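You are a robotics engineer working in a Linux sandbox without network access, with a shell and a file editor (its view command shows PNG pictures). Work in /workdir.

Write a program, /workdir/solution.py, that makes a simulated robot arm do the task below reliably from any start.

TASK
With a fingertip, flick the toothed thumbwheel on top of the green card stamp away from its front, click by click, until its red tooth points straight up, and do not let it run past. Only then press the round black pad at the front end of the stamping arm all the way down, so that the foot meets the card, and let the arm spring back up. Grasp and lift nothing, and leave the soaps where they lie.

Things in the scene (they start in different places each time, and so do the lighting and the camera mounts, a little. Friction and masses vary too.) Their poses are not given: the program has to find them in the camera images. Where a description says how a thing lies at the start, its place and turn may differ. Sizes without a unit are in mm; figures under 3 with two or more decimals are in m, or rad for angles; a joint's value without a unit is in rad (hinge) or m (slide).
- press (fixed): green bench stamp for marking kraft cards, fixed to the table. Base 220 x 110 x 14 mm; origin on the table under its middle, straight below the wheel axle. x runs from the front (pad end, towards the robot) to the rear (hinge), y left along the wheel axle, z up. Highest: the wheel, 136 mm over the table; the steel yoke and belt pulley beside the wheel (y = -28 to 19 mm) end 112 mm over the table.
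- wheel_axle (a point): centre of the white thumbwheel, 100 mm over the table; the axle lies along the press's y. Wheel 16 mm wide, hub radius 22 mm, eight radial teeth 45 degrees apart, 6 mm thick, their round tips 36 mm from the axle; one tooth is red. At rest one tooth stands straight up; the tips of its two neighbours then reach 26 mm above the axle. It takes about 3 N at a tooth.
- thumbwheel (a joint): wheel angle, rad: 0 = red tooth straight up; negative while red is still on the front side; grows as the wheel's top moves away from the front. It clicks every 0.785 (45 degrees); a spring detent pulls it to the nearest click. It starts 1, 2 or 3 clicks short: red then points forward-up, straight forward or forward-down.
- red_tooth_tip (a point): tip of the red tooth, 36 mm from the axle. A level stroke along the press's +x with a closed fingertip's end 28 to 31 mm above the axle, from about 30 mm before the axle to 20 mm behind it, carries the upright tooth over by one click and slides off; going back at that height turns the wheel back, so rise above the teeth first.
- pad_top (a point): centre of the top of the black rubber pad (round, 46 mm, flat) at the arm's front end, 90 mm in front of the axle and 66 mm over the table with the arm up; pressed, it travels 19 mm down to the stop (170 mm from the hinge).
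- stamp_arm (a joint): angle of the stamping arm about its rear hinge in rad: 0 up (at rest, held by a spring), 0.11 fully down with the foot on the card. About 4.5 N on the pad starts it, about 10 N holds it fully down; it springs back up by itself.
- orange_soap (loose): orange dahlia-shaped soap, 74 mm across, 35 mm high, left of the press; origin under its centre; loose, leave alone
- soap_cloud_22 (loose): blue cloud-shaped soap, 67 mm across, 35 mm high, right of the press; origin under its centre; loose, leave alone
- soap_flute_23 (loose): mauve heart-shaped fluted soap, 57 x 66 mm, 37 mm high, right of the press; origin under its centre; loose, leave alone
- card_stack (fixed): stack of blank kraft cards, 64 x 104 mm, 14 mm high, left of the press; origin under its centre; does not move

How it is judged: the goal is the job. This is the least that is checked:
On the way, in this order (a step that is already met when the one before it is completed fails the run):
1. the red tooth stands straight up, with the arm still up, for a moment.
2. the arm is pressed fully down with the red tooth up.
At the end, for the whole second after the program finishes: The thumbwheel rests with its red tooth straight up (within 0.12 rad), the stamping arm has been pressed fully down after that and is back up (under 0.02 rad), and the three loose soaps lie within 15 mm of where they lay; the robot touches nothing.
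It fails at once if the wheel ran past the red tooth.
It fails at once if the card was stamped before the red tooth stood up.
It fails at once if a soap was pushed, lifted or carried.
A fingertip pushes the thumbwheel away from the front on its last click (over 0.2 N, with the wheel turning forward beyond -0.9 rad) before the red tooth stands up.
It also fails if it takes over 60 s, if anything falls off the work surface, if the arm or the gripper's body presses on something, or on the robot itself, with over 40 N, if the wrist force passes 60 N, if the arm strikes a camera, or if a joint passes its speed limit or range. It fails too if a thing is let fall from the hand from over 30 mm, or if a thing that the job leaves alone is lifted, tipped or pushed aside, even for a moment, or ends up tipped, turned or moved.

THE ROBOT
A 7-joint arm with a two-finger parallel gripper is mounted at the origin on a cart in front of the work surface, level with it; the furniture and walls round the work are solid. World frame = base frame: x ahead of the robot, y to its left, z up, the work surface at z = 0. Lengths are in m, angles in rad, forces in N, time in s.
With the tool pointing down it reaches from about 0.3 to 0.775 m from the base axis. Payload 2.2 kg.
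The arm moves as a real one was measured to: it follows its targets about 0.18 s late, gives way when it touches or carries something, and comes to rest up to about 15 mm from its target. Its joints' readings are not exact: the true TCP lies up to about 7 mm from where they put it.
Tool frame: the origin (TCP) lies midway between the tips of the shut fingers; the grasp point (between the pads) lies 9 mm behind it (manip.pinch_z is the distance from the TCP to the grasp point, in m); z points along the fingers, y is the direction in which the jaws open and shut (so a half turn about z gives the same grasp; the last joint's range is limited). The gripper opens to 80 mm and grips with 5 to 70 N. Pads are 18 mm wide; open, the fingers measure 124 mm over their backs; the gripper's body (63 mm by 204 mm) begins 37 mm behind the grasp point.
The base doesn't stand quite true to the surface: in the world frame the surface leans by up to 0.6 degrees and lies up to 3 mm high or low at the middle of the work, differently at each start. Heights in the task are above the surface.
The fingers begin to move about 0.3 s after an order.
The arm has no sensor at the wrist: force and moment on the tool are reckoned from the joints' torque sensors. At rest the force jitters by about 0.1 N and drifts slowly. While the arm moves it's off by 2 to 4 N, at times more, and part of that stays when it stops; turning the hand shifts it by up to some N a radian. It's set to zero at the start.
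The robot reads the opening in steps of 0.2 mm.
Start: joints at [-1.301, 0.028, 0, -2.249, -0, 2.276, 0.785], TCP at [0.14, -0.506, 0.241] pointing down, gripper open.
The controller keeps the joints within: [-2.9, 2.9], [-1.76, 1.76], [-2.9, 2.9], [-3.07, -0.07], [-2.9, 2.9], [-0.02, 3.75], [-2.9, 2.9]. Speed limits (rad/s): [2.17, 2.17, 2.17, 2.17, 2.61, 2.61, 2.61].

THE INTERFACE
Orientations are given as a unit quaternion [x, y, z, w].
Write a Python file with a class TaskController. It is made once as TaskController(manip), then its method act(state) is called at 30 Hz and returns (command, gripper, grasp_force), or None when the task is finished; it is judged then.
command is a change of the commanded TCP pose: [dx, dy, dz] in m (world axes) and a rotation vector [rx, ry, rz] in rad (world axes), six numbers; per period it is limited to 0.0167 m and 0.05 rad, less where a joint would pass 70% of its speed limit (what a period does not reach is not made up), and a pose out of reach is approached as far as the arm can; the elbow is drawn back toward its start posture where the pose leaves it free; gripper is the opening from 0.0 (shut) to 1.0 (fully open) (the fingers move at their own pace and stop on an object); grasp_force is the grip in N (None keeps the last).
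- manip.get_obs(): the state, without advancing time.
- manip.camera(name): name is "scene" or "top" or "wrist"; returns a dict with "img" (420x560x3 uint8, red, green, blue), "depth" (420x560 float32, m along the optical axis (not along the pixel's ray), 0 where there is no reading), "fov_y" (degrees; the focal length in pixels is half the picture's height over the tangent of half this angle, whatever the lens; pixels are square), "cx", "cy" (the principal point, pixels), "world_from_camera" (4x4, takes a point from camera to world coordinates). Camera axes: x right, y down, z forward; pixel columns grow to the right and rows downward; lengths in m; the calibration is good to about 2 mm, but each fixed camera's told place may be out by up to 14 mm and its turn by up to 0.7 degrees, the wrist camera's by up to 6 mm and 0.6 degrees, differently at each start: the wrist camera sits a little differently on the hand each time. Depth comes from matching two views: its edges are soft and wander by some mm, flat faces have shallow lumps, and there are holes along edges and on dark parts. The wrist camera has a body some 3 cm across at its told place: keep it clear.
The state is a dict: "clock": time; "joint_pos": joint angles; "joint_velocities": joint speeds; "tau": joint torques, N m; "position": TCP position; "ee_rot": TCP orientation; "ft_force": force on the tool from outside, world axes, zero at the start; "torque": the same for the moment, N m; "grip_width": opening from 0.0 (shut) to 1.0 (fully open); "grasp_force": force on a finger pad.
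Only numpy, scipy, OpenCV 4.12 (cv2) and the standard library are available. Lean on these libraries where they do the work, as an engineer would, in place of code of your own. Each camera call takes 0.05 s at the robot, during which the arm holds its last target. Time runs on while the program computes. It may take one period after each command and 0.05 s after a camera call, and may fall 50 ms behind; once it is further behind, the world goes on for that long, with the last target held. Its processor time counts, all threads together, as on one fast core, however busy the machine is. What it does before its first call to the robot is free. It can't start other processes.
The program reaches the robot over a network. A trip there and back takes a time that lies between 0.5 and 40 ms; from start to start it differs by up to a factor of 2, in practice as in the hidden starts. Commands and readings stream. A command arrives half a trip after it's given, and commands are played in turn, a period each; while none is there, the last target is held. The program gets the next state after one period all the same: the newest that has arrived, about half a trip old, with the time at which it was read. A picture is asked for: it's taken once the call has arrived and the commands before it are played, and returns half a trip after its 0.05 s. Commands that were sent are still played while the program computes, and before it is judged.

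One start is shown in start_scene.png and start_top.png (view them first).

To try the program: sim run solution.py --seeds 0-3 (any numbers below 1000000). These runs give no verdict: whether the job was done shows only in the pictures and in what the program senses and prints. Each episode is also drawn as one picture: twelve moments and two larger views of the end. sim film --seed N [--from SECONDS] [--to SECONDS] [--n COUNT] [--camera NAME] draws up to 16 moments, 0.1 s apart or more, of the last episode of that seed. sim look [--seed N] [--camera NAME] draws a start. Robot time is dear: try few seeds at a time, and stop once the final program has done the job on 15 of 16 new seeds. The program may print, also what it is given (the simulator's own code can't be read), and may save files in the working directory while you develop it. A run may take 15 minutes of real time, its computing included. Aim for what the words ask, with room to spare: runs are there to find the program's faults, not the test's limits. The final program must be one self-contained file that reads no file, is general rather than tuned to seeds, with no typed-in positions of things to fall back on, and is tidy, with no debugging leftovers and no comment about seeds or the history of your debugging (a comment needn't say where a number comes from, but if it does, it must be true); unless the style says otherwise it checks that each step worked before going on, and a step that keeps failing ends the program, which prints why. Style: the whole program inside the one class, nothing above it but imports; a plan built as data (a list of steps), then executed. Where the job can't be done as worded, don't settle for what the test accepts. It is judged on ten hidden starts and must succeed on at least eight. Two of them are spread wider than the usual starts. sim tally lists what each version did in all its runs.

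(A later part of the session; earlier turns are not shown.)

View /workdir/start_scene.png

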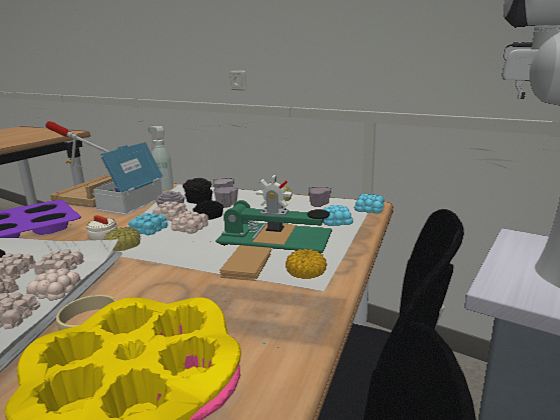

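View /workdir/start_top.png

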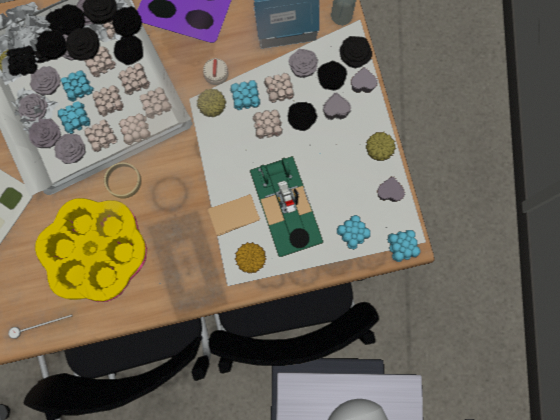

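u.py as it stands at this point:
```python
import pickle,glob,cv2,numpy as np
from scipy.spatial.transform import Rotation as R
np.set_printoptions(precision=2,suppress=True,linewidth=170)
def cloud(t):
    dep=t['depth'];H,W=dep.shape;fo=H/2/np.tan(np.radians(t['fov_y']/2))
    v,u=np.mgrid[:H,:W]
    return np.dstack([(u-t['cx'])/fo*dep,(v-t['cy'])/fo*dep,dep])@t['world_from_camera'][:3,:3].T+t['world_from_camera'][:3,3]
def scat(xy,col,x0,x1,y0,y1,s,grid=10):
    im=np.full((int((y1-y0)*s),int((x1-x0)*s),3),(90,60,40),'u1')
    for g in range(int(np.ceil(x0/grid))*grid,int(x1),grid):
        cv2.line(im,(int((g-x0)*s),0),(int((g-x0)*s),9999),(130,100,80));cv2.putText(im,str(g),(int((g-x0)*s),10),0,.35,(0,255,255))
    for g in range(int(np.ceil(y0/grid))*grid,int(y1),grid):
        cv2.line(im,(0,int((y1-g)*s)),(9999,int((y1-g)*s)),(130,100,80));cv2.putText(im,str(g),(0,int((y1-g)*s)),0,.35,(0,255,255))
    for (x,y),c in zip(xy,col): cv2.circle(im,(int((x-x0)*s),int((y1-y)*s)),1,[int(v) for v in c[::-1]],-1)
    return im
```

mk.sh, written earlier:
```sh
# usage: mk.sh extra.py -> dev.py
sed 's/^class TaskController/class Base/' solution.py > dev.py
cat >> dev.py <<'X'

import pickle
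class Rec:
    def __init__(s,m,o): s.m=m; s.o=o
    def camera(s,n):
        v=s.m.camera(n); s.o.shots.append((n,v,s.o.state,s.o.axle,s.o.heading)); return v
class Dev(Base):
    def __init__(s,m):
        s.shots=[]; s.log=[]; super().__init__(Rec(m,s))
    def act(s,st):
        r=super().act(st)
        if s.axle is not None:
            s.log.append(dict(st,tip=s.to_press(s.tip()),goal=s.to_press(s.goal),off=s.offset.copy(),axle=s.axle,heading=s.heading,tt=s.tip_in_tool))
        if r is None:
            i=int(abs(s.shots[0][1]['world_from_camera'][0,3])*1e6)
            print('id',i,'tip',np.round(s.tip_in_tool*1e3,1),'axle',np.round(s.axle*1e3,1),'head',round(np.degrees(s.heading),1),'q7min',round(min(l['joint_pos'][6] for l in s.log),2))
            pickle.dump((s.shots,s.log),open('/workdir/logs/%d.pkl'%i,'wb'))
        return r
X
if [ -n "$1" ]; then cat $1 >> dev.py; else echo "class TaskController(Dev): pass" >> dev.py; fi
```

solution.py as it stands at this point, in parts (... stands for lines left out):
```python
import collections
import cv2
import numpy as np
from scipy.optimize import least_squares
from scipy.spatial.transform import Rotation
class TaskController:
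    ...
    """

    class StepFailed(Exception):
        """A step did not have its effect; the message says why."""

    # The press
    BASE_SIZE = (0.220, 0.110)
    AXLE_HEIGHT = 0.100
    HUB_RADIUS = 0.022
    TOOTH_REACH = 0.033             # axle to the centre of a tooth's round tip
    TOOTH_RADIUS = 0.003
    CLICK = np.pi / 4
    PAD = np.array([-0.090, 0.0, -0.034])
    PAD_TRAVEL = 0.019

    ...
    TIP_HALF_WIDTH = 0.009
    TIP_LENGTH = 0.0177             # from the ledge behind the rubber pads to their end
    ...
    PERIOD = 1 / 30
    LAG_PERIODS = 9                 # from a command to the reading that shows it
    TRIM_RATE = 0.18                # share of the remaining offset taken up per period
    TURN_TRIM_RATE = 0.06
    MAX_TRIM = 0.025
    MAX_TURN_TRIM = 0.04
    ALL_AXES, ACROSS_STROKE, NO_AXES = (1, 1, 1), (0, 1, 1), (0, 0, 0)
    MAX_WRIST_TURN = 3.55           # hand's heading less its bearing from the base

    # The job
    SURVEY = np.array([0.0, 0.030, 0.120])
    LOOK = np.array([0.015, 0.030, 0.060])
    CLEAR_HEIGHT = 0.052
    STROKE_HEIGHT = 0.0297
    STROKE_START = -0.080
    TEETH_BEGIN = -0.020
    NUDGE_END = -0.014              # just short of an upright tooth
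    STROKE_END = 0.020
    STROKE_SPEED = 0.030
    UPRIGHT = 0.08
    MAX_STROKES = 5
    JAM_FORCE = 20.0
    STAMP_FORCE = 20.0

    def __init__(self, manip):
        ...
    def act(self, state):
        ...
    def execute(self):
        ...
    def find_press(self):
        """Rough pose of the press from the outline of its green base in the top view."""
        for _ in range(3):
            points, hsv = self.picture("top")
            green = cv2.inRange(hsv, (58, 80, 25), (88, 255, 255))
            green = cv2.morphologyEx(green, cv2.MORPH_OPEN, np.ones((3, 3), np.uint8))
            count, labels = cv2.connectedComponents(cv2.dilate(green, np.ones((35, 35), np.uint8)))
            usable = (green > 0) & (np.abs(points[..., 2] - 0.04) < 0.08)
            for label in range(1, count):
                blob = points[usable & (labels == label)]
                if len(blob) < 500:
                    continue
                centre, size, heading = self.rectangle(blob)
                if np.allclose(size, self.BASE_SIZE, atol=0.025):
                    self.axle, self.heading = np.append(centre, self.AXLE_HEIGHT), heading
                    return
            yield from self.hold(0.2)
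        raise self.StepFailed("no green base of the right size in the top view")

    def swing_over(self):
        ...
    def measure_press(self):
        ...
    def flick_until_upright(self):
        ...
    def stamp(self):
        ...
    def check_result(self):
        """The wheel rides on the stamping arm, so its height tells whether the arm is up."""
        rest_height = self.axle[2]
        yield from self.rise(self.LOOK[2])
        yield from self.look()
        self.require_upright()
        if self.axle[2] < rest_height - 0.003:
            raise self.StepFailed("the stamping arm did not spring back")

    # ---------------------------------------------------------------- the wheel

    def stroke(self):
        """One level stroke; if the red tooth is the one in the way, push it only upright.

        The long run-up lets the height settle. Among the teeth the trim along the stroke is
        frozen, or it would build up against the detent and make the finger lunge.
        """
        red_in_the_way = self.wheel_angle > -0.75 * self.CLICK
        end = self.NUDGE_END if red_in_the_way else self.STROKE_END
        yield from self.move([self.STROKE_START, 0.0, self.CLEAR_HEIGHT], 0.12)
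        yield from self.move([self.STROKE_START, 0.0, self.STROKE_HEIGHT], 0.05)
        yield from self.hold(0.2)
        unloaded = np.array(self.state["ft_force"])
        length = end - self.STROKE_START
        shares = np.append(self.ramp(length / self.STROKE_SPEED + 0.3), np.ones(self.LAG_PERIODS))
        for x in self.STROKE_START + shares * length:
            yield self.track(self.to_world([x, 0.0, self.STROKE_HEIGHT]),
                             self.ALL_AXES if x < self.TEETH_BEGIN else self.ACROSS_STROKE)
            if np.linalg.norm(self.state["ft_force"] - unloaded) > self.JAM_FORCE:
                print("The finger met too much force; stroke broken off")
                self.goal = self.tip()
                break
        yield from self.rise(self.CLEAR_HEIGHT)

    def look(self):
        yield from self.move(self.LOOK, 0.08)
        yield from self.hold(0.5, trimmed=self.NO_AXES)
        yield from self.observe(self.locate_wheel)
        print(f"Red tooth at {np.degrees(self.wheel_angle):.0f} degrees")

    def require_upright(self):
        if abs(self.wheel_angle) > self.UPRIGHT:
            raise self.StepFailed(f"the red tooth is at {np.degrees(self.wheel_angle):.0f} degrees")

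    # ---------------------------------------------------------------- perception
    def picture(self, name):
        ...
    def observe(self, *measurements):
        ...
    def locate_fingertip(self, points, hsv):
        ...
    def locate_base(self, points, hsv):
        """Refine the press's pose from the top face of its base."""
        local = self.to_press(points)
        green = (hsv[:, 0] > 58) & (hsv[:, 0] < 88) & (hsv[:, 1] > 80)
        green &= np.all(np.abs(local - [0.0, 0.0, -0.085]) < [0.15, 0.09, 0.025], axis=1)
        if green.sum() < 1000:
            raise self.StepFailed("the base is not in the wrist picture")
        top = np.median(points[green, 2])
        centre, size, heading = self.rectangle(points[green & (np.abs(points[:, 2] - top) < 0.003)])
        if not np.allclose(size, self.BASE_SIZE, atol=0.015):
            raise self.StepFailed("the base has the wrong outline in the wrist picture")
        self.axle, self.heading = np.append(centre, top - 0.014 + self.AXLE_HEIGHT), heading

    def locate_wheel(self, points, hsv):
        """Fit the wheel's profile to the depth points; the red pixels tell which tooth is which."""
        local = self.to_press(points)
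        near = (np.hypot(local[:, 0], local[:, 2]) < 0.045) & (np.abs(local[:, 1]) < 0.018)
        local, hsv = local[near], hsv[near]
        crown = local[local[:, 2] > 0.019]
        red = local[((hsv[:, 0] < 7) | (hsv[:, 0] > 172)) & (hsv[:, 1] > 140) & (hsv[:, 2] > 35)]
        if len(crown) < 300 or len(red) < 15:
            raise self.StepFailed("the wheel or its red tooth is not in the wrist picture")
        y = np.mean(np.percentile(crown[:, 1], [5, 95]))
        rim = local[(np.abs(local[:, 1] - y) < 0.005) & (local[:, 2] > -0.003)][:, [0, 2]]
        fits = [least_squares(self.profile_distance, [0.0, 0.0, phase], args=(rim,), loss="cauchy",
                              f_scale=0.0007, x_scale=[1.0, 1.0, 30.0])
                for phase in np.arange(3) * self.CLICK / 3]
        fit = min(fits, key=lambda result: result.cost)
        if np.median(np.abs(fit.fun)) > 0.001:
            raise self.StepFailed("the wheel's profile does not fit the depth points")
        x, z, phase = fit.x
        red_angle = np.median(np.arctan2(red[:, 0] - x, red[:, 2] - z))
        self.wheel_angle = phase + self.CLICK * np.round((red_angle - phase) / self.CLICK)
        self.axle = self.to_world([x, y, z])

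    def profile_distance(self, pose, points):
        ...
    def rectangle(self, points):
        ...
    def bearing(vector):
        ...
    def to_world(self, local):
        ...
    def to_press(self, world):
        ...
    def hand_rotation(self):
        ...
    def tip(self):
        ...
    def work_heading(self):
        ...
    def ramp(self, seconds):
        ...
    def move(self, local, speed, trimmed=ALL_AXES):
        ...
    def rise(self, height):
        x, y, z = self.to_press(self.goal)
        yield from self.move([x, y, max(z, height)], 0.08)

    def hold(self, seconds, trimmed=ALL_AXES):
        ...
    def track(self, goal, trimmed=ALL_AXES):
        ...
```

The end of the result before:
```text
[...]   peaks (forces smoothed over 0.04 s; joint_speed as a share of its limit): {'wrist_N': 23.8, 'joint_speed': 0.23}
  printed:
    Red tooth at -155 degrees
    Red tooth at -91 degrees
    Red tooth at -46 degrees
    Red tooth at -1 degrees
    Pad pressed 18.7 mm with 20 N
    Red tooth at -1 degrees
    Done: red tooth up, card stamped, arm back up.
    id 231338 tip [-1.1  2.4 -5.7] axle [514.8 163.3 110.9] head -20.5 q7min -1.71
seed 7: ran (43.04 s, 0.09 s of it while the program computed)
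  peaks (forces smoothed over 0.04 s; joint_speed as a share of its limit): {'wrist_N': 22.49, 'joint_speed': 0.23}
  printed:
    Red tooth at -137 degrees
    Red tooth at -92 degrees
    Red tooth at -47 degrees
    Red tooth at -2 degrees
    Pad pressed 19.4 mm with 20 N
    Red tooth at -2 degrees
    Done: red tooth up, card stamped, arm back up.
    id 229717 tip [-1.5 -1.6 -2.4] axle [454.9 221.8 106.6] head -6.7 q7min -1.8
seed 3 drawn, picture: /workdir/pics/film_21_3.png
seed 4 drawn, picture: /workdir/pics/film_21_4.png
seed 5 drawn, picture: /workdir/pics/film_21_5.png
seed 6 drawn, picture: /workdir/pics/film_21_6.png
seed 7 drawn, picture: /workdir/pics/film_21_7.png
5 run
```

```bash
cd /workdir; cat > an.py <<'E'
from u import *
import sys,os
for f in (['logs/%s.pkl'%a for a in sys.argv[1:]] or sorted(glob.glob('logs/*.pkl'),key=os.path.getmtime)):
    shots,log=pickle.load(open(f,'rb'))
    G=np.array([l['goal'] for l in log])*1e3; Y=np.array([l['tip'] for l in log])*1e3
    F=np.array([l['ft_force'] for l in log])@R.from_euler('z',log[-1]['heading']).as_matrix()
    i=np.where((np.abs(G[:,2]-G[:,2][(G[:,2]>25)&(G[:,2]<35)&(np.abs(G[:,0]+50)<5)][0])<.01)&(G[:,0]>-60))[0]
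    reds=[]
    for n,t,st,ax,hd in shots[2:]:
        h=cv2.cvtColor(t['img'],cv2.COLOR_RGB2HSV); Q=(cloud(t)-ax)@R.from_euler('z',hd).as_matrix()
        reds.append(int((((h[...,0]<7)|(h[...,0]>172))&(h[...,1]>140)&(h[...,2]>35)&(np.hypot(Q[...,0],Q[...,2])<.045)&(np.abs(Q[...,1])<.018)).sum()))
    print(f,'red px',reds)
    for s in np.split(i,np.where(np.diff(i)>1)[0]+1):
        if len(s)<20: continue
        pre=s[(Y[s,0]>-45)&(Y[s,0]<-28)]; f0=F[pre].mean(0); Fs=np.array([F[k-1:k+2].mean(0) for k in s])-f0
        k=np.argmin(Fs[:,0]); mid=s[(Y[s,0]>-36)&(Y[s,0]<12)]; rel=s[Y[s,0]>2]
        print('  peakF',Fs[k].round(1),'at',Y[s[k]].round(1),'goal %.1f'%G[s[k],0],'z %.1f..%.1f'%(Y[mid,2].min(),Y[mid,2].max()),'|y| %.1f'%np.abs(Y[mid,1]).max(),'end %.1f'%Y[s[-1],0],'vmax %.0f'%(np.diff(Y[s,0]).max()*30))
E
python3 an.py; cat > v.py <<'E'
from u import *
cv2.imwrite('pics/b.png',np.hstack([cv2.resize(pickle.load(open('logs/%s.pkl'%f,'rb'))[0][k][1]['img'][90:330,110:290,::-1],None,fx=2.5,fy=2.5) for f,k in ((231338,2),(229717,2),(229717,-1))]))
E
python3 v.py
```

View /workdir/pics/b.png

```text
logs/247836.pkl red px [883, 839, 853]
  peakF [-7.5  0.   3.2] at [-9.8  0.6 29.9] goal 8.3 z 28.4..30.0 |y| 0.8 end 24.3 vmax 90
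logs/228264.pkl red px [873, 864, 875, 819, 830]
  peakF [-11.9  -2.1   4.2] at [-9.1  0.1 30. ] goal 12.3 z 29.7..30.3 |y| 0.9 end 27.4 vmax 114
  peakF [-11.3  -1.6   3.4] at [-8.7 -0.4 30. ] goal 12.3 z 29.5..30.3 |y| 0.9 end 27.4 vmax 112
logs/248932.pkl red px [370, 958, 949, 878, 866]
  peakF [-2.7 -0.7  0.3] at [-70.8  -1.4  30.7] goal -59.9 z 28.5..31.0 |y| 0.3 end -15.9 vmax 41
  peakF [-9.8 -4.5  3.8] at [-9.1 -0.3 30. ] goal 15.4 z 28.8..30.4 |y| 0.7 end 16.7 vmax 69
  peakF [-11.   -2.5   3.2] at [-9.1 -0.3 30. ] goal 15.4 z 28.9..30.4 |y| 1.0 end 17.1 vmax 69
logs/231071.pkl red px [866, 1027, 832, 860]
  peakF [-10.3   0.2   2.9] at [-8.8 -0.3 30.1] goal 15.4 z 28.3..30.6 |y| 0.3 end 16.6 vmax 67
  peakF [-10.8   0.8   5.9] at [-8.7 -0.6 30.1] goal 15.4 z 28.4..30.6 |y| 1.7 end 16.6 vmax 66
logs/217165.pkl red px [817, 944, 775, 770]
  peakF [-10.6  -0.9   2.8] at [-8.8 -0.  30.2] goal 16.2 z 28.3..30.5 |y| 0.2 end 16.2 vmax 68
  peakF [-9.5 -1.8  3.8] at [-8.8 -0.3 30.2] goal 15.4 z 28.4..30.5 |y| 0.9 end 17.1 vmax 66
logs/249092.pkl red px [822, 816, 818, 633, 698]
  peakF [-10.   -1.    3.7] at [-9.3 -0.1 30. ] goal 17.6 z 29.0..30.1 |y| 1.1 end 16.4 vmax 80
  peakF [-10.7   1.1   3.3] at [-9.2 -0.4 29.9] goal 15.4 z 28.9..30.1 |y| 1.9 end 19.9 vmax 81
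logs/231338.pkl red px [67, 965, 966, 849, 874]
  peakF [-10.3  -2.1   2.9] at [-8.8  0.7 30.5] goal 17.6 z 27.5..30.7 |y| 1.1 end 15.4 vmax 70
  peakF [-9.8 -0.4  4.5] at [-8.7 -0.3 30. ] goal 16.2 z 28.9..30.3 |y| 1.3 end 17.9 vmax 72
  peakF [-11.3  -0.7   3.6] at [-8.9 -0.2 30. ] goal 15.4 z 28.8..30.2 |y| 1.3 end 17.9 vmax 71
logs/229717.pkl red px [154, 932, 951, 824, 835]
  peakF [-11.1  -2.9   4. ] at [-8.9  0.7 30. ] goal 19.2 z 29.1..30.3 |y| 1.1 end 14.3 vmax 79
  peakF [-11.6  -0.    3.4] at [-9.2 -0.4 30.1] goal 15.4 z 29.0..30.3 |y| 1.4 end 17.9 vmax 71
  peakF [-9.9 -3.2  4.7] at [-9.3 -0.2 30. ] goal 15.4 z 28.9..30.3 |y| 1.2 end 17.4 vmax 70
```

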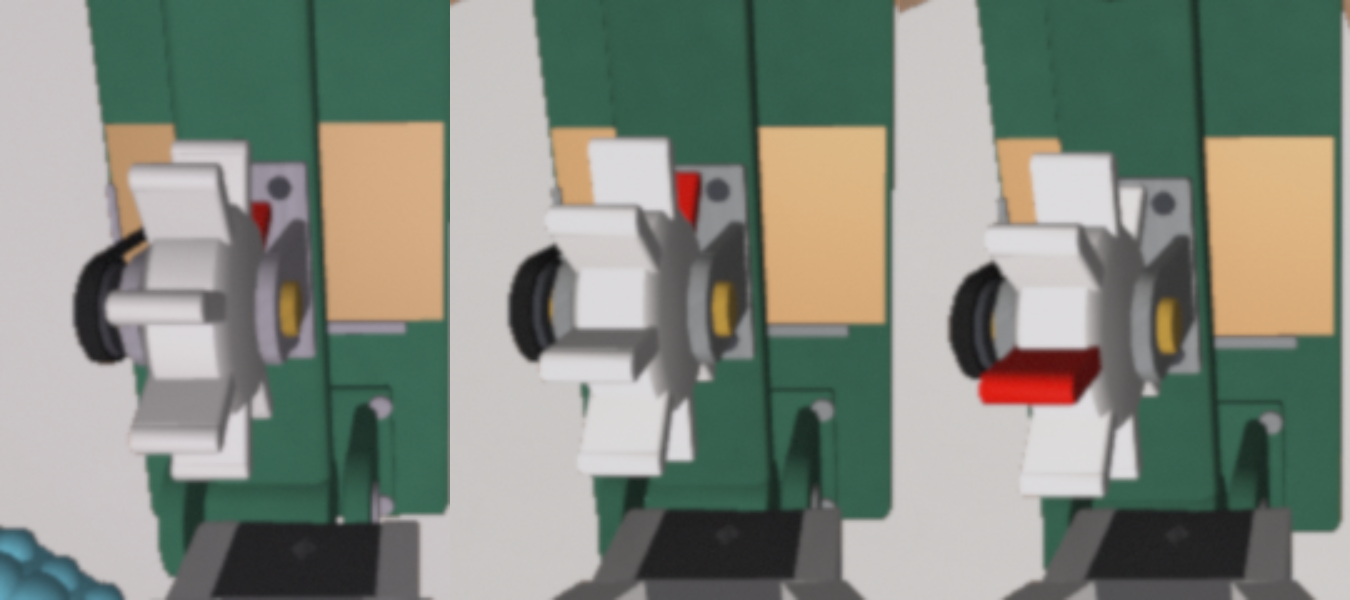

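```bash
cd /workdir; cat > x3.py <<'E'
class TaskController(Dev):
    def __init__(s,m):
        super().__init__(m); s.plan=s.plan[:3]+[('t',s.t)]
    def t(s):
        for h in (.028,.0312,.0324,.0267):
            s.STROKE_HEIGHT=h; s.wheel_angle=-1; s.STROKE_END=.024
            yield from s.stroke(); yield from s.look()
E
sed -i 's/i=np.where.*/i=np.where((G[:,2]>25)\&(G[:,2]<35)\&(np.abs(np.gradient(G[:,2]))<.001)\&(G[:,0]>-60))[0]/' an.py
sh mk.sh x3.py; sim run dev.py --seeds 7; python3 an.py 229717;  python3 - <<'E'
from u import *
shots,log=pickle.load(open('logs/229717.pkl','rb'))
for l in log[::2]:
    if -16<l['tip'][0]*1e3<12 and l['goal'][2]<.033: print('%.2f'%l['clock'],(l['goal']*1e3).round(1),(l['tip']*1e3).round(1),l['ft_force'].round(1))
E
```

```text
seed 7: ran (40.19 s, 0.07 s of it while the program computed)
  peaks (forces smoothed over 0.04 s; joint_speed as a share of its limit): {'wrist_N': 14.01, 'joint_speed': 0.23}
  printed:
    Red tooth at -137 degrees
    Red tooth at -92 degrees
    Red tooth at -47 degrees
    Red tooth at -11 degrees
    Red tooth at 43 degrees
    Done: red tooth up, card stamped, arm back up.
    id 229717 tip [-1.5 -1.6 -2.4] axle [454.8 221.6 106.5] head -6.7 q7min -1.81
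seed 7 drawn, picture: /workdir/pics/film_22_7.png
1 run
logs/229717.pkl red px [154, 935, 964, 673, 1033]
  peakF [-12.   -2.7   4.2] at [-9.2  0.7 28.3] goal 21.0 z 28.0..28.6 |y| 1.0 end 19.3 vmax 91
  peakF [-10.5   0.4   4.7] at [-9.  -0.4 31.5] goal 15.4 z 30.7..31.9 |y| 1.3 end 22.0 vmax 76
  peakF [-10.7  -2.4   4.9] at [-8.9 -0.1 32.7] goal 15.4 z 32.3..33.0 |y| 1.1 end 21.4 vmax 80
  peakF [-10.5  -0.8   4.1] at [-9.7 -0.2 27.1] goal 15.4 z 26.7..28.4 |y| 0.9 end 20.5 vmax 78
11.56 [-4. -0. 28.] [-14.3   1.   28. ] [-1.5 -6.7 -0.7]
11.62 [-2. -0. 28.] [-13.   1.  28.] [-4.  -6.8  2.9]
11.69 [ 0.1 -0.  28. ] [-12.9   0.9  28.1] [-4.6 -6.1  1.8]
11.76 [ 2.1 -0.  28. ] [-12.6   0.9  28.1] [-5.4 -5.6  2.7]
11.82 [ 4.2  0.  28. ] [-12.3   0.9  28.2] [-6.8 -5.1  1.9]
11.89 [ 6.2  0.  28. ] [-11.9   0.8  28.2] [-8.5 -4.8  1.6]
11.96 [ 8.2  0.  28. ] [-11.6   0.8  28.2] [-9.1 -5.   1.8]
12.03 [10.3  0.  28. ] [-11.2   0.8  28.2] [-9.1 -5.   2.3]
12.09 [12.3  0.  28. ] [-10.9   0.8  28.3] [-10.5  -5.5   2.9]
12.16 [14.4 -0.  28. ] [-10.5   0.7  28.3] [-10.9  -5.1   3.3]
12.22 [16.4 -0.  28. ] [-10.1   0.7  28.3] [-11.3  -5.2   3. ]
12.29 [18.4  0.  28. ] [-9.8  0.7 28.3] [-11.9  -5.1   3.5]
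12.36 [20.2  0.  28. ] [-9.4  0.7 28.3] [-13.7  -5.1   4.3]
12.43 [21.6  0.  28. ] [-9.   0.7 28.3] [-15.4  -4.7   4.7]
12.49 [22.7  0.  28. ] [-6.6  0.7 28.6] [-7.3 -3.5 -1.9]
12.56 [23.5  0.  28. ] [-1.2  0.3 28.5] [-6. -2. -0.]
12.62 [23.9 -0.  28. ] [ 4.8 -0.2 28.4] [-2.  -1.1  1.3]
12.69 [24. -0. 28.] [10.3 -0.8 28.2] [-1.7 -1.8  0.9]
19.50 [-5.  -0.  31.2] [-14.1  -0.1  31.2] [-2.3 -3.9 -2. ]
19.57 [-3.  -0.  31.2] [-12.7  -0.2  31.2] [-6.3 -3.   1. ]
19.63 [-1.  -0.  31.2] [-12.4  -0.2  31.4] [-7.8 -2.8 -0.2]
19.70 [ 1.1 -0.  31.2] [-12.1  -0.2  31.4] [-7.9 -3.1  0.8]
19.77 [ 3.1  0.  31.2] [-11.7  -0.2  31.4] [-8.6 -2.9  1.1]
19.83 [ 5.2  0.  31.2] [-11.2  -0.3  31.4] [-9.2 -2.9  0.8]
19.90 [ 7.2  0.  31.2] [-10.8  -0.3  31.5] [-10.6  -3.1   1.8]
19.97 [ 9.3  0.  31.2] [-10.3  -0.3  31.5] [-12.   -3.3   2.2]
20.03 [11.3  0.  31.2] [-9.9 -0.3 31.5] [-11.8  -3.7   3.2]
20.10 [13.3 -0.  31.2] [-9.5 -0.3 31.5] [-12.2  -3.    3.4]
20.17 [15.4  0.  31.2] [-9.  -0.4 31.5] [-13.2  -3.3   4.3]
20.23 [17.4 -0.  31.2] [-8.2 -0.3 31.6] [-4.4 -3.6 -1.2]
20.30 [19.4  0.  31.2] [-4.2 -0.5 31.8] [-5.2 -2.2 -1.9]
20.37 [21.   0.  31.2] [ 0.6 -0.7 31.3] [-5.5 -4.1 -1.2]
20.43 [22.2 -0.  31.2] [ 5.4 -1.  30.7] [-4.4 -4.   1.4]
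20.50 [23.2  0.  31.2] [10.5 -1.3 30.8] [-2.  -4.5  1.6]
27.38 [-5.  -0.  32.4] [-14.3   0.1  32.4] [-2.1 -5.  -0.6]
27.45 [-3.  -0.  32.4] [-12.7   0.   32.4] [-5.8 -4.2  1.8]
27.52 [-1.  -0.  32.4] [-12.3   0.1  32.5] [-6.5 -4.1  0. ]
27.58 [ 1.1 -0.  32.4] [-12.1  -0.   32.5] [-7.4 -4.4  0.8]
27.65 [ 3.1  0.  32.4] [-11.6  -0.   32.5] [-8.4 -4.7  1.5]
27.72 [ 5.2  0.  32.4] [-11.2  -0.1  32.6] [-8.5 -5.3  2.2]
27.78 [ 7.2  0.  32.4] [-10.7  -0.1  32.6] [-9.3 -5.8  2.8]
27.85 [ 9.3  0.  32.4] [-10.3  -0.1  32.6] [-10.1  -5.8   3.4]
27.92 [11.3  0.  32.4] [-9.8 -0.1 32.6] [-11.5  -5.9   3.6]
27.98 [13.3 -0.  32.4] [-9.4 -0.1 32.7] [-11.5  -5.5   4.1]
28.05 [15.4  0.  32.4] [-8.9 -0.1 32.7] [-12.8  -4.8   4.6]
28.12 [17.4 -0.  32.4] [-8.2 -0.1 32.7] [-6.7 -5.3  1.1]
28.18 [19.4  0.  32.4] [-4.3 -0.3 32.9] [-6.8 -3.8 -0.2]
28.25 [21.   0.  32.4] [ 0.3 -0.5 32.4] [-4.6 -3.4 -0.3]
28.32 [22.2 -0.  32.4] [ 5.4 -0.8 32.3] [-1.1 -4.1 -0.6]
28.38 [23.2  0.  32.4] [10.6 -1.1 32.6] [-2.8 -3.3 -0.9]
35.40 [-6.1 -0.  26.7] [-15.4   0.1  26.8] [-3.6 -5.6  1.2]
35.47 [-4.  -0.  26.7] [-13.4   0.   26.8] [-4.3 -4.8  2.3]
35.53 [-2.  -0.  26.7] [-12.6   0.   26.9] [-5.6 -4.2  1.8]
35.60 [ 0.1 -0.  26.7] [-12.5   0.   26.9] [-6.1 -4.8  1.9]
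35.67 [ 2.1 -0.  26.7] [-12.1  -0.   26.9] [-7.5 -4.5  2.3]
35.73 [ 4.2  0.  26.7] [-11.8  -0.1  27. ] [-8.8 -4.2  2.3]
35.80 [ 6.2  0.  26.7] [-11.4  -0.1  27. ] [-10.   -4.4   2.7]
35.87 [ 8.2  0.  26.7] [-11.   -0.1  27. ] [-10.6  -4.9   2.9]
35.93 [10.3  0.  26.7] [-10.7  -0.1  27. ] [-12.   -4.4   2.8]
36.00 [12.3  0.  26.7] [-10.3  -0.2  27.1] [-12.7  -3.9   2.8]
36.07 [14.4 -0.  26.7] [-9.9 -0.2 27.1] [-14.1  -4.    3.7]
36.13 [16.4 -0.  26.7] [-9.6 -0.2 27.1] [-14.5  -4.3   4.2]
36.20 [18.4  0.  26.7] [-9.2 -0.2 27.1] [-11.6  -4.7   2.3]
36.27 [20.2  0.  26.7] [-6.  -0.2 27.4] [-9.3 -1.7 -0.8]
36.33 [21.6  0.  26.7] [-1.6 -0.3 27.4] [-8.7 -3.5  4.6]
36.40 [22.7  0.  26.7] [ 3.1 -0.3 28. ] [-6.7 -3.4 -0.7]
36.47 [23.5  0.  26.7] [ 8.3 -0.7 28.4] [-3.9 -4.4  3.2]
```

```bash
cd /workdir; cat > v.py <<'E'
from u import *
shots,log=pickle.load(open('logs/229717.pkl','rb')); r=[]
for n,t,st,ax,hd in shots[4:7]:
    Q=(cloud(t)-ax)@R.from_euler('z',hd).as_matrix()*1e3; m=(t['depth']>0)&(np.abs(Q[...,1])<5)&(np.hypot(Q[...,0],Q[...,2])<45)
    r.append(scat(Q[m][:,[0,2]],t['img'][m],-45,45,-15,45,6))
cv2.imwrite('pics/b.png',np.hstack(r))
E
python3 v.py
```

View /workdir/pics/b.png

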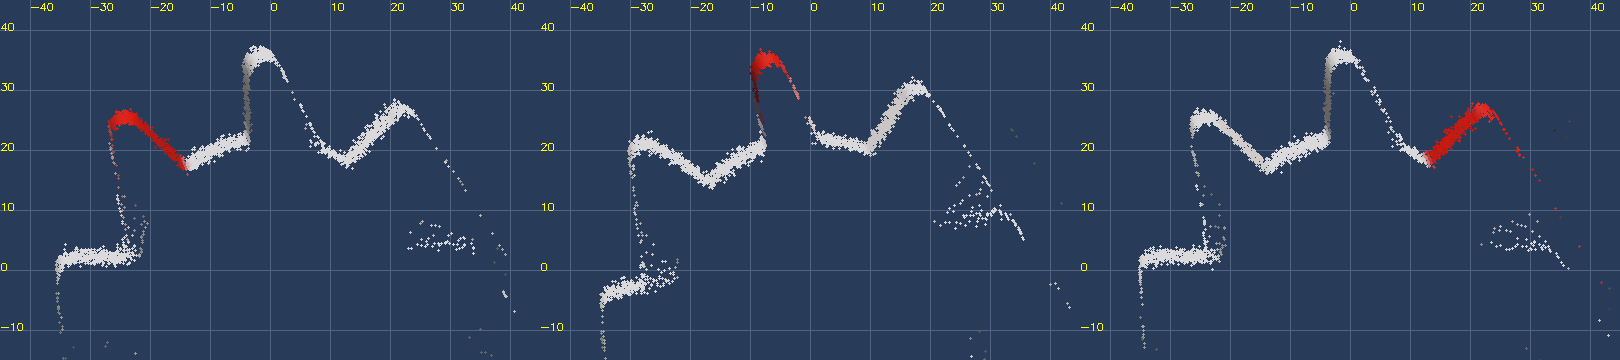

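```bash
cd /workdir; python3 - <<'E'
s=open('solution.py').read()
a=s.index("    def stroke(self):"); b=s.index("    def look(self):")
s=s[:a]+'''    def stroke(self):
        """One level stroke against the top tooth, passing just over the tooth before it.

        The wheel can rest between clicks, so the height follows from its measured angle; if the
        top tooth is already the red one, it is only pushed upright. The long run-up lets the
        height settle. Among the teeth the trim along the stroke is frozen, or it would build up
        against the detent and make the finger lunge.
        """
        top_tooth = (self.wheel_angle - self.FIRST_CATCH) % self.CLICK + self.FIRST_CATCH
        tooth_before = self.TOOTH_REACH * np.cos(top_tooth - self.CLICK) + self.TOOTH_RADIUS
        height = max(tooth_before + self.TOOTH_CLEARANCE, self.LOWEST_STROKE)
        end = self.NUDGE_END if self.wheel_angle >= self.FIRST_CATCH else self.STROKE_END

        yield from self.move([self.STROKE_START, 0.0, self.CLEAR_HEIGHT], 0.12)
        yield from self.move([self.STROKE_START, 0.0, height], 0.05)
        yield from self.hold(0.2)
        unloaded = np.array(self.state["ft_force"])
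        length = end - self.STROKE_START
        shares = np.append(self.ramp(length / self.STROKE_SPEED + 0.3), np.ones(self.LAG_PERIODS))
        for x in self.STROKE_START + shares * length:
            yield self.track(self.to_world([x, 0.0, height]),
                             self.ALL_AXES if x < self.TEETH_BEGIN else self.ACROSS_STROKE)
            if np.linalg.norm(self.state["ft_force"] - unloaded) > self.JAM_FORCE:
                print("The finger met too much force; stroke broken off")
                self.goal = self.tip()
                break
        yield from self.rise(self.CLEAR_HEIGHT)

'''+s[b:]
a=s.index("    STROKE_HEIGHT ="); b=s.index("    STROKE_SPEED")
s=s[:a]+'''    FIRST_CATCH = np.radians(-36)   # the least upright a tooth may be and still be pushed
    TOOTH_CLEARANCE = 0.0027
    LOWEST_STROKE = 0.0275
    STROKE_START = -0.080
    TEETH_BEGIN = -0.020
    NUDGE_END = -0.011              # just touching an upright tooth
    STROKE_END = 0.028              # allows for the arm giving way against the detent
'''+s[b:]
s=s.replace("max(z, height)], 0.08)","max(z, height)], 0.08, self.ACROSS_STROKE)")
s=s.replace('''        if len(crown) < 300 or len(red) < 15:
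            raise self.StepFailed("the wheel or its red tooth is not in the wrist picture")''','''        if len(crown) < 300:
            raise self.StepFailed("the wheel is not in the wrist picture")''')
s=s.replace('''        red_angle = np.median(np.arctan2(red[:, 0] - x, red[:, 2] - z))
''','''        if len(red) >= 15:
            red_angle = np.median(np.arctan2(red[:, 0] - x, red[:, 2] - z))
        elif self.wheel_angle is None:
            red_angle = -np.pi  # not yet turned into view from under the wheel
        else:
            raise self.StepFailed("the red tooth is not in the wrist picture")
''')
s=s.replace('''        green = cv2.inRange(hsv, (58, 80, 25), (88, 255, 255))
        ''','''        green = cv2.inRange(hsv, *self.GREEN)
        ''').replace("            green = cv2.inRange(hsv, (58, 80, 25), (88, 255, 255))","            green = cv2.inRange(hsv, *self.GREEN)")
s=s.replace("(hsv[:, 0] > 58) & (hsv[:, 0] < 88) & (hsv[:, 1] > 80)","np.all((hsv >= self.GREEN[0]) & (hsv <= self.GREEN[1]), axis=1)")
s=s.replace("    AXLE_HEIGHT = 0.100\n","    BASE_HEIGHT = 0.014\n    GREEN = ((58, 80, 25), (88, 255, 255))      # HSV bounds\n    AXLE_HEIGHT = 0.100\n").replace("top - 0.014 + self.AXLE_HEIGHT), heading","top - self.BASE_HEIGHT + self.AXLE_HEIGHT), heading")
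s=s.replace("        self.axle, self.heading = np.append(centre, top - self.BASE_HEIGHT + self.AXLE_HEIGHT), heading","        self.axle = np.append(centre, top - self.BASE_HEIGHT + self.AXLE_HEIGHT)\n        self.heading = heading")
s=s.replace("rest_height - 0.003","rest_height - 0.0015")
open('solution.py','w').write(s)
E
grep -n GREEN solution.py
python3 - <<'E'
from u import *
for f in glob.glob('logs/*.pkl'):
    shots,log=pickle.load(open(f,'rb')); z=[round(l['axle'][2]*1e3,2) for l in log]; print(f,list(dict.fromkeys(map(float,z)))[1:])
E
for s in $(seq 20 43); do sim look --seed $s --camera top; done | awk '{print $2}' > looks.txt
python3 - <<'E'
import cv2,numpy as np
r=[]
for f in open('/workdir/looks.txt').read().split():
    im=cv2.imread(f); h=cv2.cvtColor(im,cv2.COLOR_BGR2HSV)
    g=cv2.morphologyEx(cv2.inRange(h,(58,80,25),(88,255,255)),cv2.MORPH_OPEN,np.ones((3,3),'u1'))
    n,l=cv2.connectedComponents(cv2.dilate(g,np.ones((35,35),'u1')))
    b=cv2.inRange(h,(89,80,60),(110,255,255))>0
    print(im.shape,[(int(((l==k)&(g>0)).sum()),np.round(cv2.minAreaRect(np.argwhere((l==k)&(g>0)).astype('f4'))[1]).tolist()) for k in range(1,n)],np.median(h[g>0],0),np.percentile(h[b][:,0],2))
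    r.append(cv2.resize(im,(560,420))[40:320,170:450])
cv2.imwrite('/workdir/pics/b.png',np.vstack([np.hstack(r[i:i+6]) for i in range(0,24,6)]))
E
```

View /workdir/pics/b.png

```text
23:    GREEN = ((58, 80, 25), (88, 255, 255))      # HSV bounds
105:            green = cv2.inRange(hsv, *self.GREEN)
265:        green = np.all((hsv >= self.GREEN[0]) & (hsv <= self.GREEN[1]), axis=1)
logs/231071.pkl [103.37, 104.38, 104.53, 104.57, 104.68]
logs/248932.pkl [103.92, 104.1, 104.29, 104.25, 104.22, 104.33]
logs/217165.pkl [99.82, 100.4, 100.63, 100.7]
logs/249092.pkl [100.61, 101.4, 101.41, 101.42, 101.49]
logs/247836.pkl [109.76, 109.68, 109.85, 109.91]
logs/231338.pkl [110.89, 110.58, 110.82, 110.78, 110.83, 110.87]
logs/228264.pkl [100.64, 101.76, 101.91, 101.95, 101.96]
logs/229717.pkl [105.48, 106.45, 106.51, 106.53, 106.54, 106.49]
(420, 560, 3) [(2477, [47.0, 92.0])] [ 77. 129.  81.] 94.0
(420, 560, 3) [(2036, [45.0, 91.0])] [73. 90. 96.] 96.0
(420, 560, 3) [(2472, [92.0, 46.0])] [ 77. 134.  80.] 94.0
(420, 560, 3) [(2582, [47.0, 94.0])] [ 74. 120. 116.] 93.0
(420, 560, 3) [(2003, [93.0, 46.0])] [ 78. 122.  97.] 95.0
(420, 560, 3) [(2028, [45.0, 91.0])] [75. 93. 92.] 95.0
(420, 560, 3) [(2311, [90.0, 46.0])] [ 75. 100. 104.] 96.0
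(420, 560, 3) [(2476, [46.0, 92.0])] [ 77. 130. 106.] 95.0
(420, 560, 3) [(2587, [47.0, 94.0])] [ 76. 135.  88.] 95.0
(420, 560, 3) [(2462, [46.0, 92.0])] [ 77. 127.  88.] 94.0
(420, 560, 3) [(2295, [90.0, 45.0])] [ 77. 106.  99.] 96.0
(420, 560, 3) [(2407, [91.0, 46.0])] [ 80. 129.  81.] 95.0
(420, 560, 3) [(2490, [46.0, 93.0])] [ 77. 127.  79.] 96.0
(420, 560, 3) [(2477, [46.0, 93.0])] [ 76. 131.  81.] 96.0
(420, 560, 3) [(177, [31.0, 13.0])] [ 77.  83. 101.] 94.0
(420, 560, 3) [(1627, [91.0, 46.0])] [76. 86. 95.] 94.0
(420, 560, 3) [(2305, [91.0, 46.0])] [ 76. 102.  87.] 94.0
(420, 560, 3) [(2542, [47.0, 93.0])] [ 77. 130.  90.] 94.0
(420, 560, 3) [(2396, [47.0, 93.0])] [ 74. 101.  83.] 95.0
(420, 560, 3) [(2462, [91.0, 46.0])] [ 79. 134.  99.] 95.0
(420, 560, 3) [(2450, [47.0, 93.0])] [ 74. 109.  90.] 96.0
(420, 560, 3) [(1379, [87.0, 46.0])] [ 75.  99. 100.] 95.0
(420, 560, 3) [(2094, [92.0, 46.0])] [73. 90. 97.] 95.0
(420, 560, 3) [(2486, [93.0, 46.0])] [ 78. 135. 101.] 92.0
```

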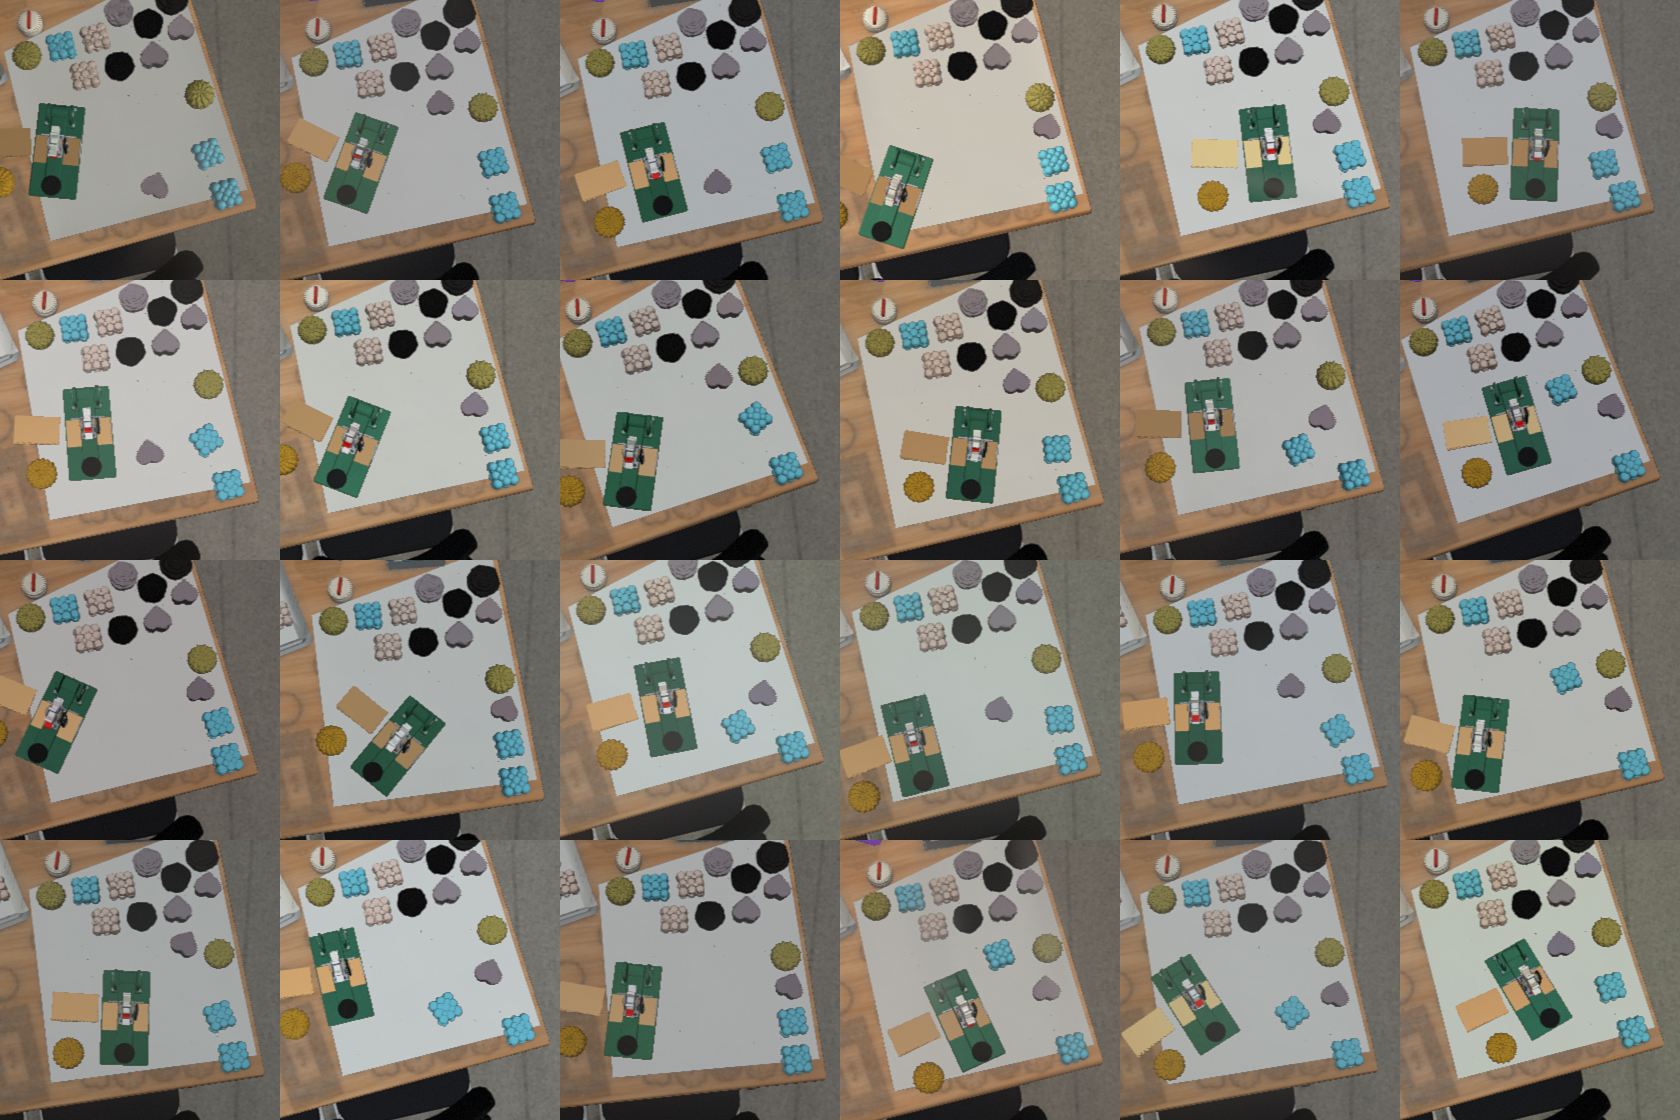

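```bash
cd /workdir; sed -i 's/GREEN = ((58, 80, 25), (88, 255, 255))/GREEN = ((58, 45, 25), (88, 255, 190))/; s/(hsv\[:, 1\] > 140)/(hsv[:, 1] > 90)/' solution.py; sed -i 's/>140/>90/' an.py
python3 - <<'E'
import cv2,numpy as np
for f in open('/workdir/looks.txt').read().split():
    im=cv2.imread(f); h=cv2.cvtColor(im,cv2.COLOR_BGR2HSV); o=[]
    for S in (35,45,55):
      g=cv2.morphologyEx(cv2.inRange(h,(58,S,25),(88,255,190)),cv2.MORPH_OPEN,np.ones((3,3),'u1'))
      n,l=cv2.connectedComponents(cv2.dilate(g,np.ones((35,35),'u1')))
      o.append([(int(((l==k)&(g>0)).sum()),np.round(cv2.minAreaRect(np.argwhere((l==k)&(g>0)).astype('f4'))[1]).tolist()) for k in range(1,n)])
    print(o)
E
sh mk.sh; rm logs/*; sim run dev.py --seeds 34,41,43,23,33,42; python3 an.py
```

```text
[[(2659, [47.0, 93.0])], [(2638, [47.0, 93.0])], [(2612, [47.0, 93.0])]]
[[(2566, [47.0, 93.0])], [(2503, [46.0, 93.0])], [(2415, [46.0, 92.0])]]
[[(2628, [93.0, 47.0])], [(2610, [93.0, 46.0])], [(2573, [92.0, 46.0])]]
[[(2713, [47.0, 95.0])], [(2690, [47.0, 95.0])], [(2649, [47.0, 95.0])]]
[[(45, [16.0, 10.0]), (2671, [94.0, 47.0])], [(2628, [94.0, 47.0])], [(2570, [93.0, 47.0])]]
[[(2600, [46.0, 93.0])], [(2505, [46.0, 91.0])], [(2439, [46.0, 91.0])]]
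[[(2621, [92.0, 47.0])], [(2590, [92.0, 47.0])], [(2535, [92.0, 47.0])]]
[[(12, [3.0, 2.0]), (2644, [46.0, 93.0])], [(2608, [46.0, 93.0])], [(2586, [46.0, 93.0])]]
[[(2783, [48.0, 95.0])], [(2743, [48.0, 95.0])], [(2706, [48.0, 95.0])]]
[[(2702, [47.0, 93.0])], [(2654, [47.0, 93.0])], [(2617, [47.0, 93.0])]]
[[(2602, [91.0, 46.0])], [(2566, [91.0, 46.0])], [(2489, [91.0, 46.0])]]
[[(2569, [92.0, 46.0])], [(2543, [91.0, 46.0])], [(2507, [91.0, 46.0])]]
[[(2634, [47.0, 94.0])], [(2614, [47.0, 94.0])], [(2595, [47.0, 94.0])]]
[[(33, [17.0, 3.0]), (2670, [47.0, 94.0])], [(12, [5.0, 1.0]), (2634, [47.0, 94.0])], [(2605, [47.0, 94.0])]]
[[(2611, [93.0, 47.0])], [(2523, [93.0, 47.0])], [(2418, [93.0, 47.0])]]
[[(2688, [94.0, 47.0])], [(2640, [94.0, 47.0])], [(2553, [94.0, 47.0])]]
[[(2613, [92.0, 47.0])], [(2585, [92.0, 47.0])], [(2533, [93.0, 46.0])]]
[[(2740, [47.0, 94.0])], [(2717, [47.0, 94.0])], [(2683, [47.0, 94.0])]]
[[(2746, [48.0, 95.0])], [(2697, [48.0, 94.0])], [(2660, [48.0, 95.0])]]
[[(10, [4.0, 1.0]), (2640, [92.0, 46.0])], [(6, [2.0, 1.0]), (2616, [92.0, 46.0])], [(2581, [92.0, 46.0])]]
[[(2743, [48.0, 95.0])], [(2707, [48.0, 94.0])], [(2664, [48.0, 94.0])]]
[[(2467, [93.0, 47.0])], [(2280, [93.0, 47.0])], [(2005, [93.0, 47.0])]]
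[[(2601, [94.0, 47.0])], [(2541, [94.0, 47.0])], [(2464, [94.0, 47.0])]]
[[(117, [48.0, 16.0]), (2636, [94.0, 47.0])], [(14, [4.0, 3.0]), (2603, [94.0, 46.0])], [(2583, [93.0, 47.0])]]
seed 34: ran (28.04 s, 0.07 s of it while the program computed)
  peaks (forces smoothed over 0.04 s; joint_speed as a share of its limit): {'wrist_N': 23.07, 'joint_speed': 0.28}
  printed:
    Red tooth at -46 degrees
    Red tooth at -1 degrees
    Pad pressed 19.1 mm with 20 N
    Red tooth at -1 degrees
    Done: red tooth up, card stamped, arm back up.
    id 240082 tip [-5.  -2.5 -1.8] axle [551.6 157.9 102. ] head 9.2 q7min -2.22
seed 41: ran (35.96 s, 0.08 s of it while the program computed)
  peaks (forces smoothed over 0.04 s; joint_speed as a share of its limit): {'wrist_N': 23.99, 'joint_speed': 0.3}
  printed:
    Red tooth at -112 degrees
    Red tooth at -46 degrees
    Red tooth at -1 degrees
    Pad pressed 19.4 mm with 21 N
    Red tooth at -1 degrees
    Done: red tooth up, card stamped, arm back up.
    id 214455 tip [ 2.1 -0.2 -5. ] axle [505.6 118.9 110.1] head 24.8 q7min -2.6
seed 43: ran (44.16 s, 0.07 s of it while the program computed)
  peaks (forces smoothed over 0.04 s; joint_speed as a share of its limit): {'wrist_N': 23.31, 'joint_speed': 0.31}
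  printed:
    Red tooth at -136 degrees
    Red tooth at -90 degrees
    Red tooth at -45 degrees
    Red tooth at -0 degrees
    Pad pressed 19.8 mm with 20 N
    Red tooth at -0 degrees
    Done: red tooth up, card stamped, arm back up.
    id 240882 tip [ 2.4 -0.  -1.8] axle [544.6 109.3 107.4] head 28.8 q7min -2.72
seed 23: ran (44.26 s, 0.08 s of it while the program computed)
  peaks (forces smoothed over 0.04 s; joint_speed as a share of its limit): {'wrist_N': 24.94, 'joint_speed': 0.21}
  printed:
    Red tooth at -137 degrees
    Red tooth at -92 degrees
    Red tooth at -47 degrees
    Red tooth at -2 degrees
    Pad pressed 19.2 mm with 20 N
    Red tooth at -2 degrees
    Done: red tooth up, card stamped, arm back up.
    id 220166 tip [-2.4  0.5 -5.7] axle [436.5 255.6 110. ] head -16.3 q7min -1.58
seed 33: ran (44.17 s, 0.15 s of it while the program computed)
  peaks (forces smoothed over 0.04 s; joint_speed as a share of its limit): {'wrist_N': 22.44, 'joint_speed': 0.21}
  printed:
    Red tooth at -136 degrees
    Red tooth at -91 degrees
    Red tooth at -46 degrees
    Red tooth at -1 degrees
    Pad pressed 18.6 mm with 20 N
    Red tooth at -1 degrees
    Done: red tooth up, card stamped, arm back up.
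    id 252150 tip [3.9 0.6 0. ] axle [496.7 146.8 101.8] head -33.8 q7min -1.53
seed 42: ran (27.98 s, 0.07 s of it while the program computed)
  peaks (forces smoothed over 0.04 s; joint_speed as a share of its limit): {'wrist_N': 22.43, 'joint_speed': 0.31}
  printed:
    Red tooth at -72 degrees
    Red tooth at -0 degrees
    Pad pressed 20.1 mm with 20 N
    Red tooth at -0 degrees
    Done: red tooth up, card stamped, arm back up.
    id 215400 tip [-2.5 -2.3 -1.4] axle [536.6 227.4 107.5] head 37.1 q7min -2.65
seed 23 drawn, picture: /workdir/pics/film_28_23.png
seed 33 drawn, picture: /workdir/pics/film_28_33.png
seed 34 drawn, picture: /workdir/pics/film_28_34.png
seed 41 drawn, picture: /workdir/pics/film_28_41.png
seed 42 drawn, picture: /workdir/pics/film_28_42.png
seed 43 drawn, picture: /workdir/pics/film_28_43.png
6 run
logs/240082.pkl red px [950, 894, 926]
  peakF [-11.7  -1.9   2. ] at [-8.7 -0.2 29. ] goal 16.3 z 28.0..29.4 |y| 0.2 end 24.9 vmax 69
logs/214455.pkl red px [390, 1068, 935, 961]
  peakF [-13.1   2.3   3.7] at [-8.5  0.1 28.3] goal 16.3 z 27.1..28.8 |y| 0.6 end 25.2 vmax 71
  peakF [-9.1 -1.1  5.5] at [-8.5 -0.5 29.1] goal 16.3 z 27.9..29.5 |y| 1.3 end 25.1 vmax 68
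logs/220166.pkl red px [173, 993, 1053, 937, 980]
  peakF [-11.3  -0.3   3.3] at [-9.5  0.5 28.5] goal 18.4 z 28.3..28.9 |y| 1.6 end 25.2 vmax 90
  peakF [-12.7  -1.9   4. ] at [-9.2 -0.1 28.6] goal 17.3 z 28.3..28.8 |y| 1.3 end 25.8 vmax 86
  peakF [-9.6 -1.6  2.8] at [-9.4 -0.1 28.5] goal 16.3 z 28.3..28.8 |y| 1.4 end 26.0 vmax 85
logs/240882.pkl red px [151, 949, 1059, 894, 940]
  peakF [-13.4   2.5   4.9] at [-7.4  0.5 29.4] goal 20.4 z 28.5..29.8 |y| 1.1 end 25.3 vmax 86
  peakF [-10.8   0.4   2.9] at [-7.8  0.1 29.4] goal 16.3 z 28.1..29.7 |y| 0.9 end 25.7 vmax 70
  peakF [-10.3   1.2   4.2] at [-7.9 -0.2 29.3] goal 16.3 z 28.0..29.7 |y| 1.5 end 25.3 vmax 69
logs/215400.pkl red px [1036, 857, 888]
  peakF [-10.4   1.1   3.7] at [-8.2 -0.2 27.6] goal 17.3 z 27.3..30.0 |y| 0.6 end 24.4 vmax 70
logs/252150.pkl red px [128, 884, 980, 800, 844]
  peakF [-11.4  -3.2   3.3] at [-8.7  0.  29.1] goal 19.4 z 28.7..29.3 |y| 1.0 end 24.5 vmax 97
  peakF [-11.   -2.1   3.1] at [-8.5 -0.5 29. ] goal 16.3 z 28.5..29.2 |y| 1.6 end 27.6 vmax 87
  peakF [-10.8  -1.2   2.5] at [-8.5 -0.1 29.1] goal 17.3 z 28.5..29.2 |y| 1.4 end 26.5 vmax 86
```

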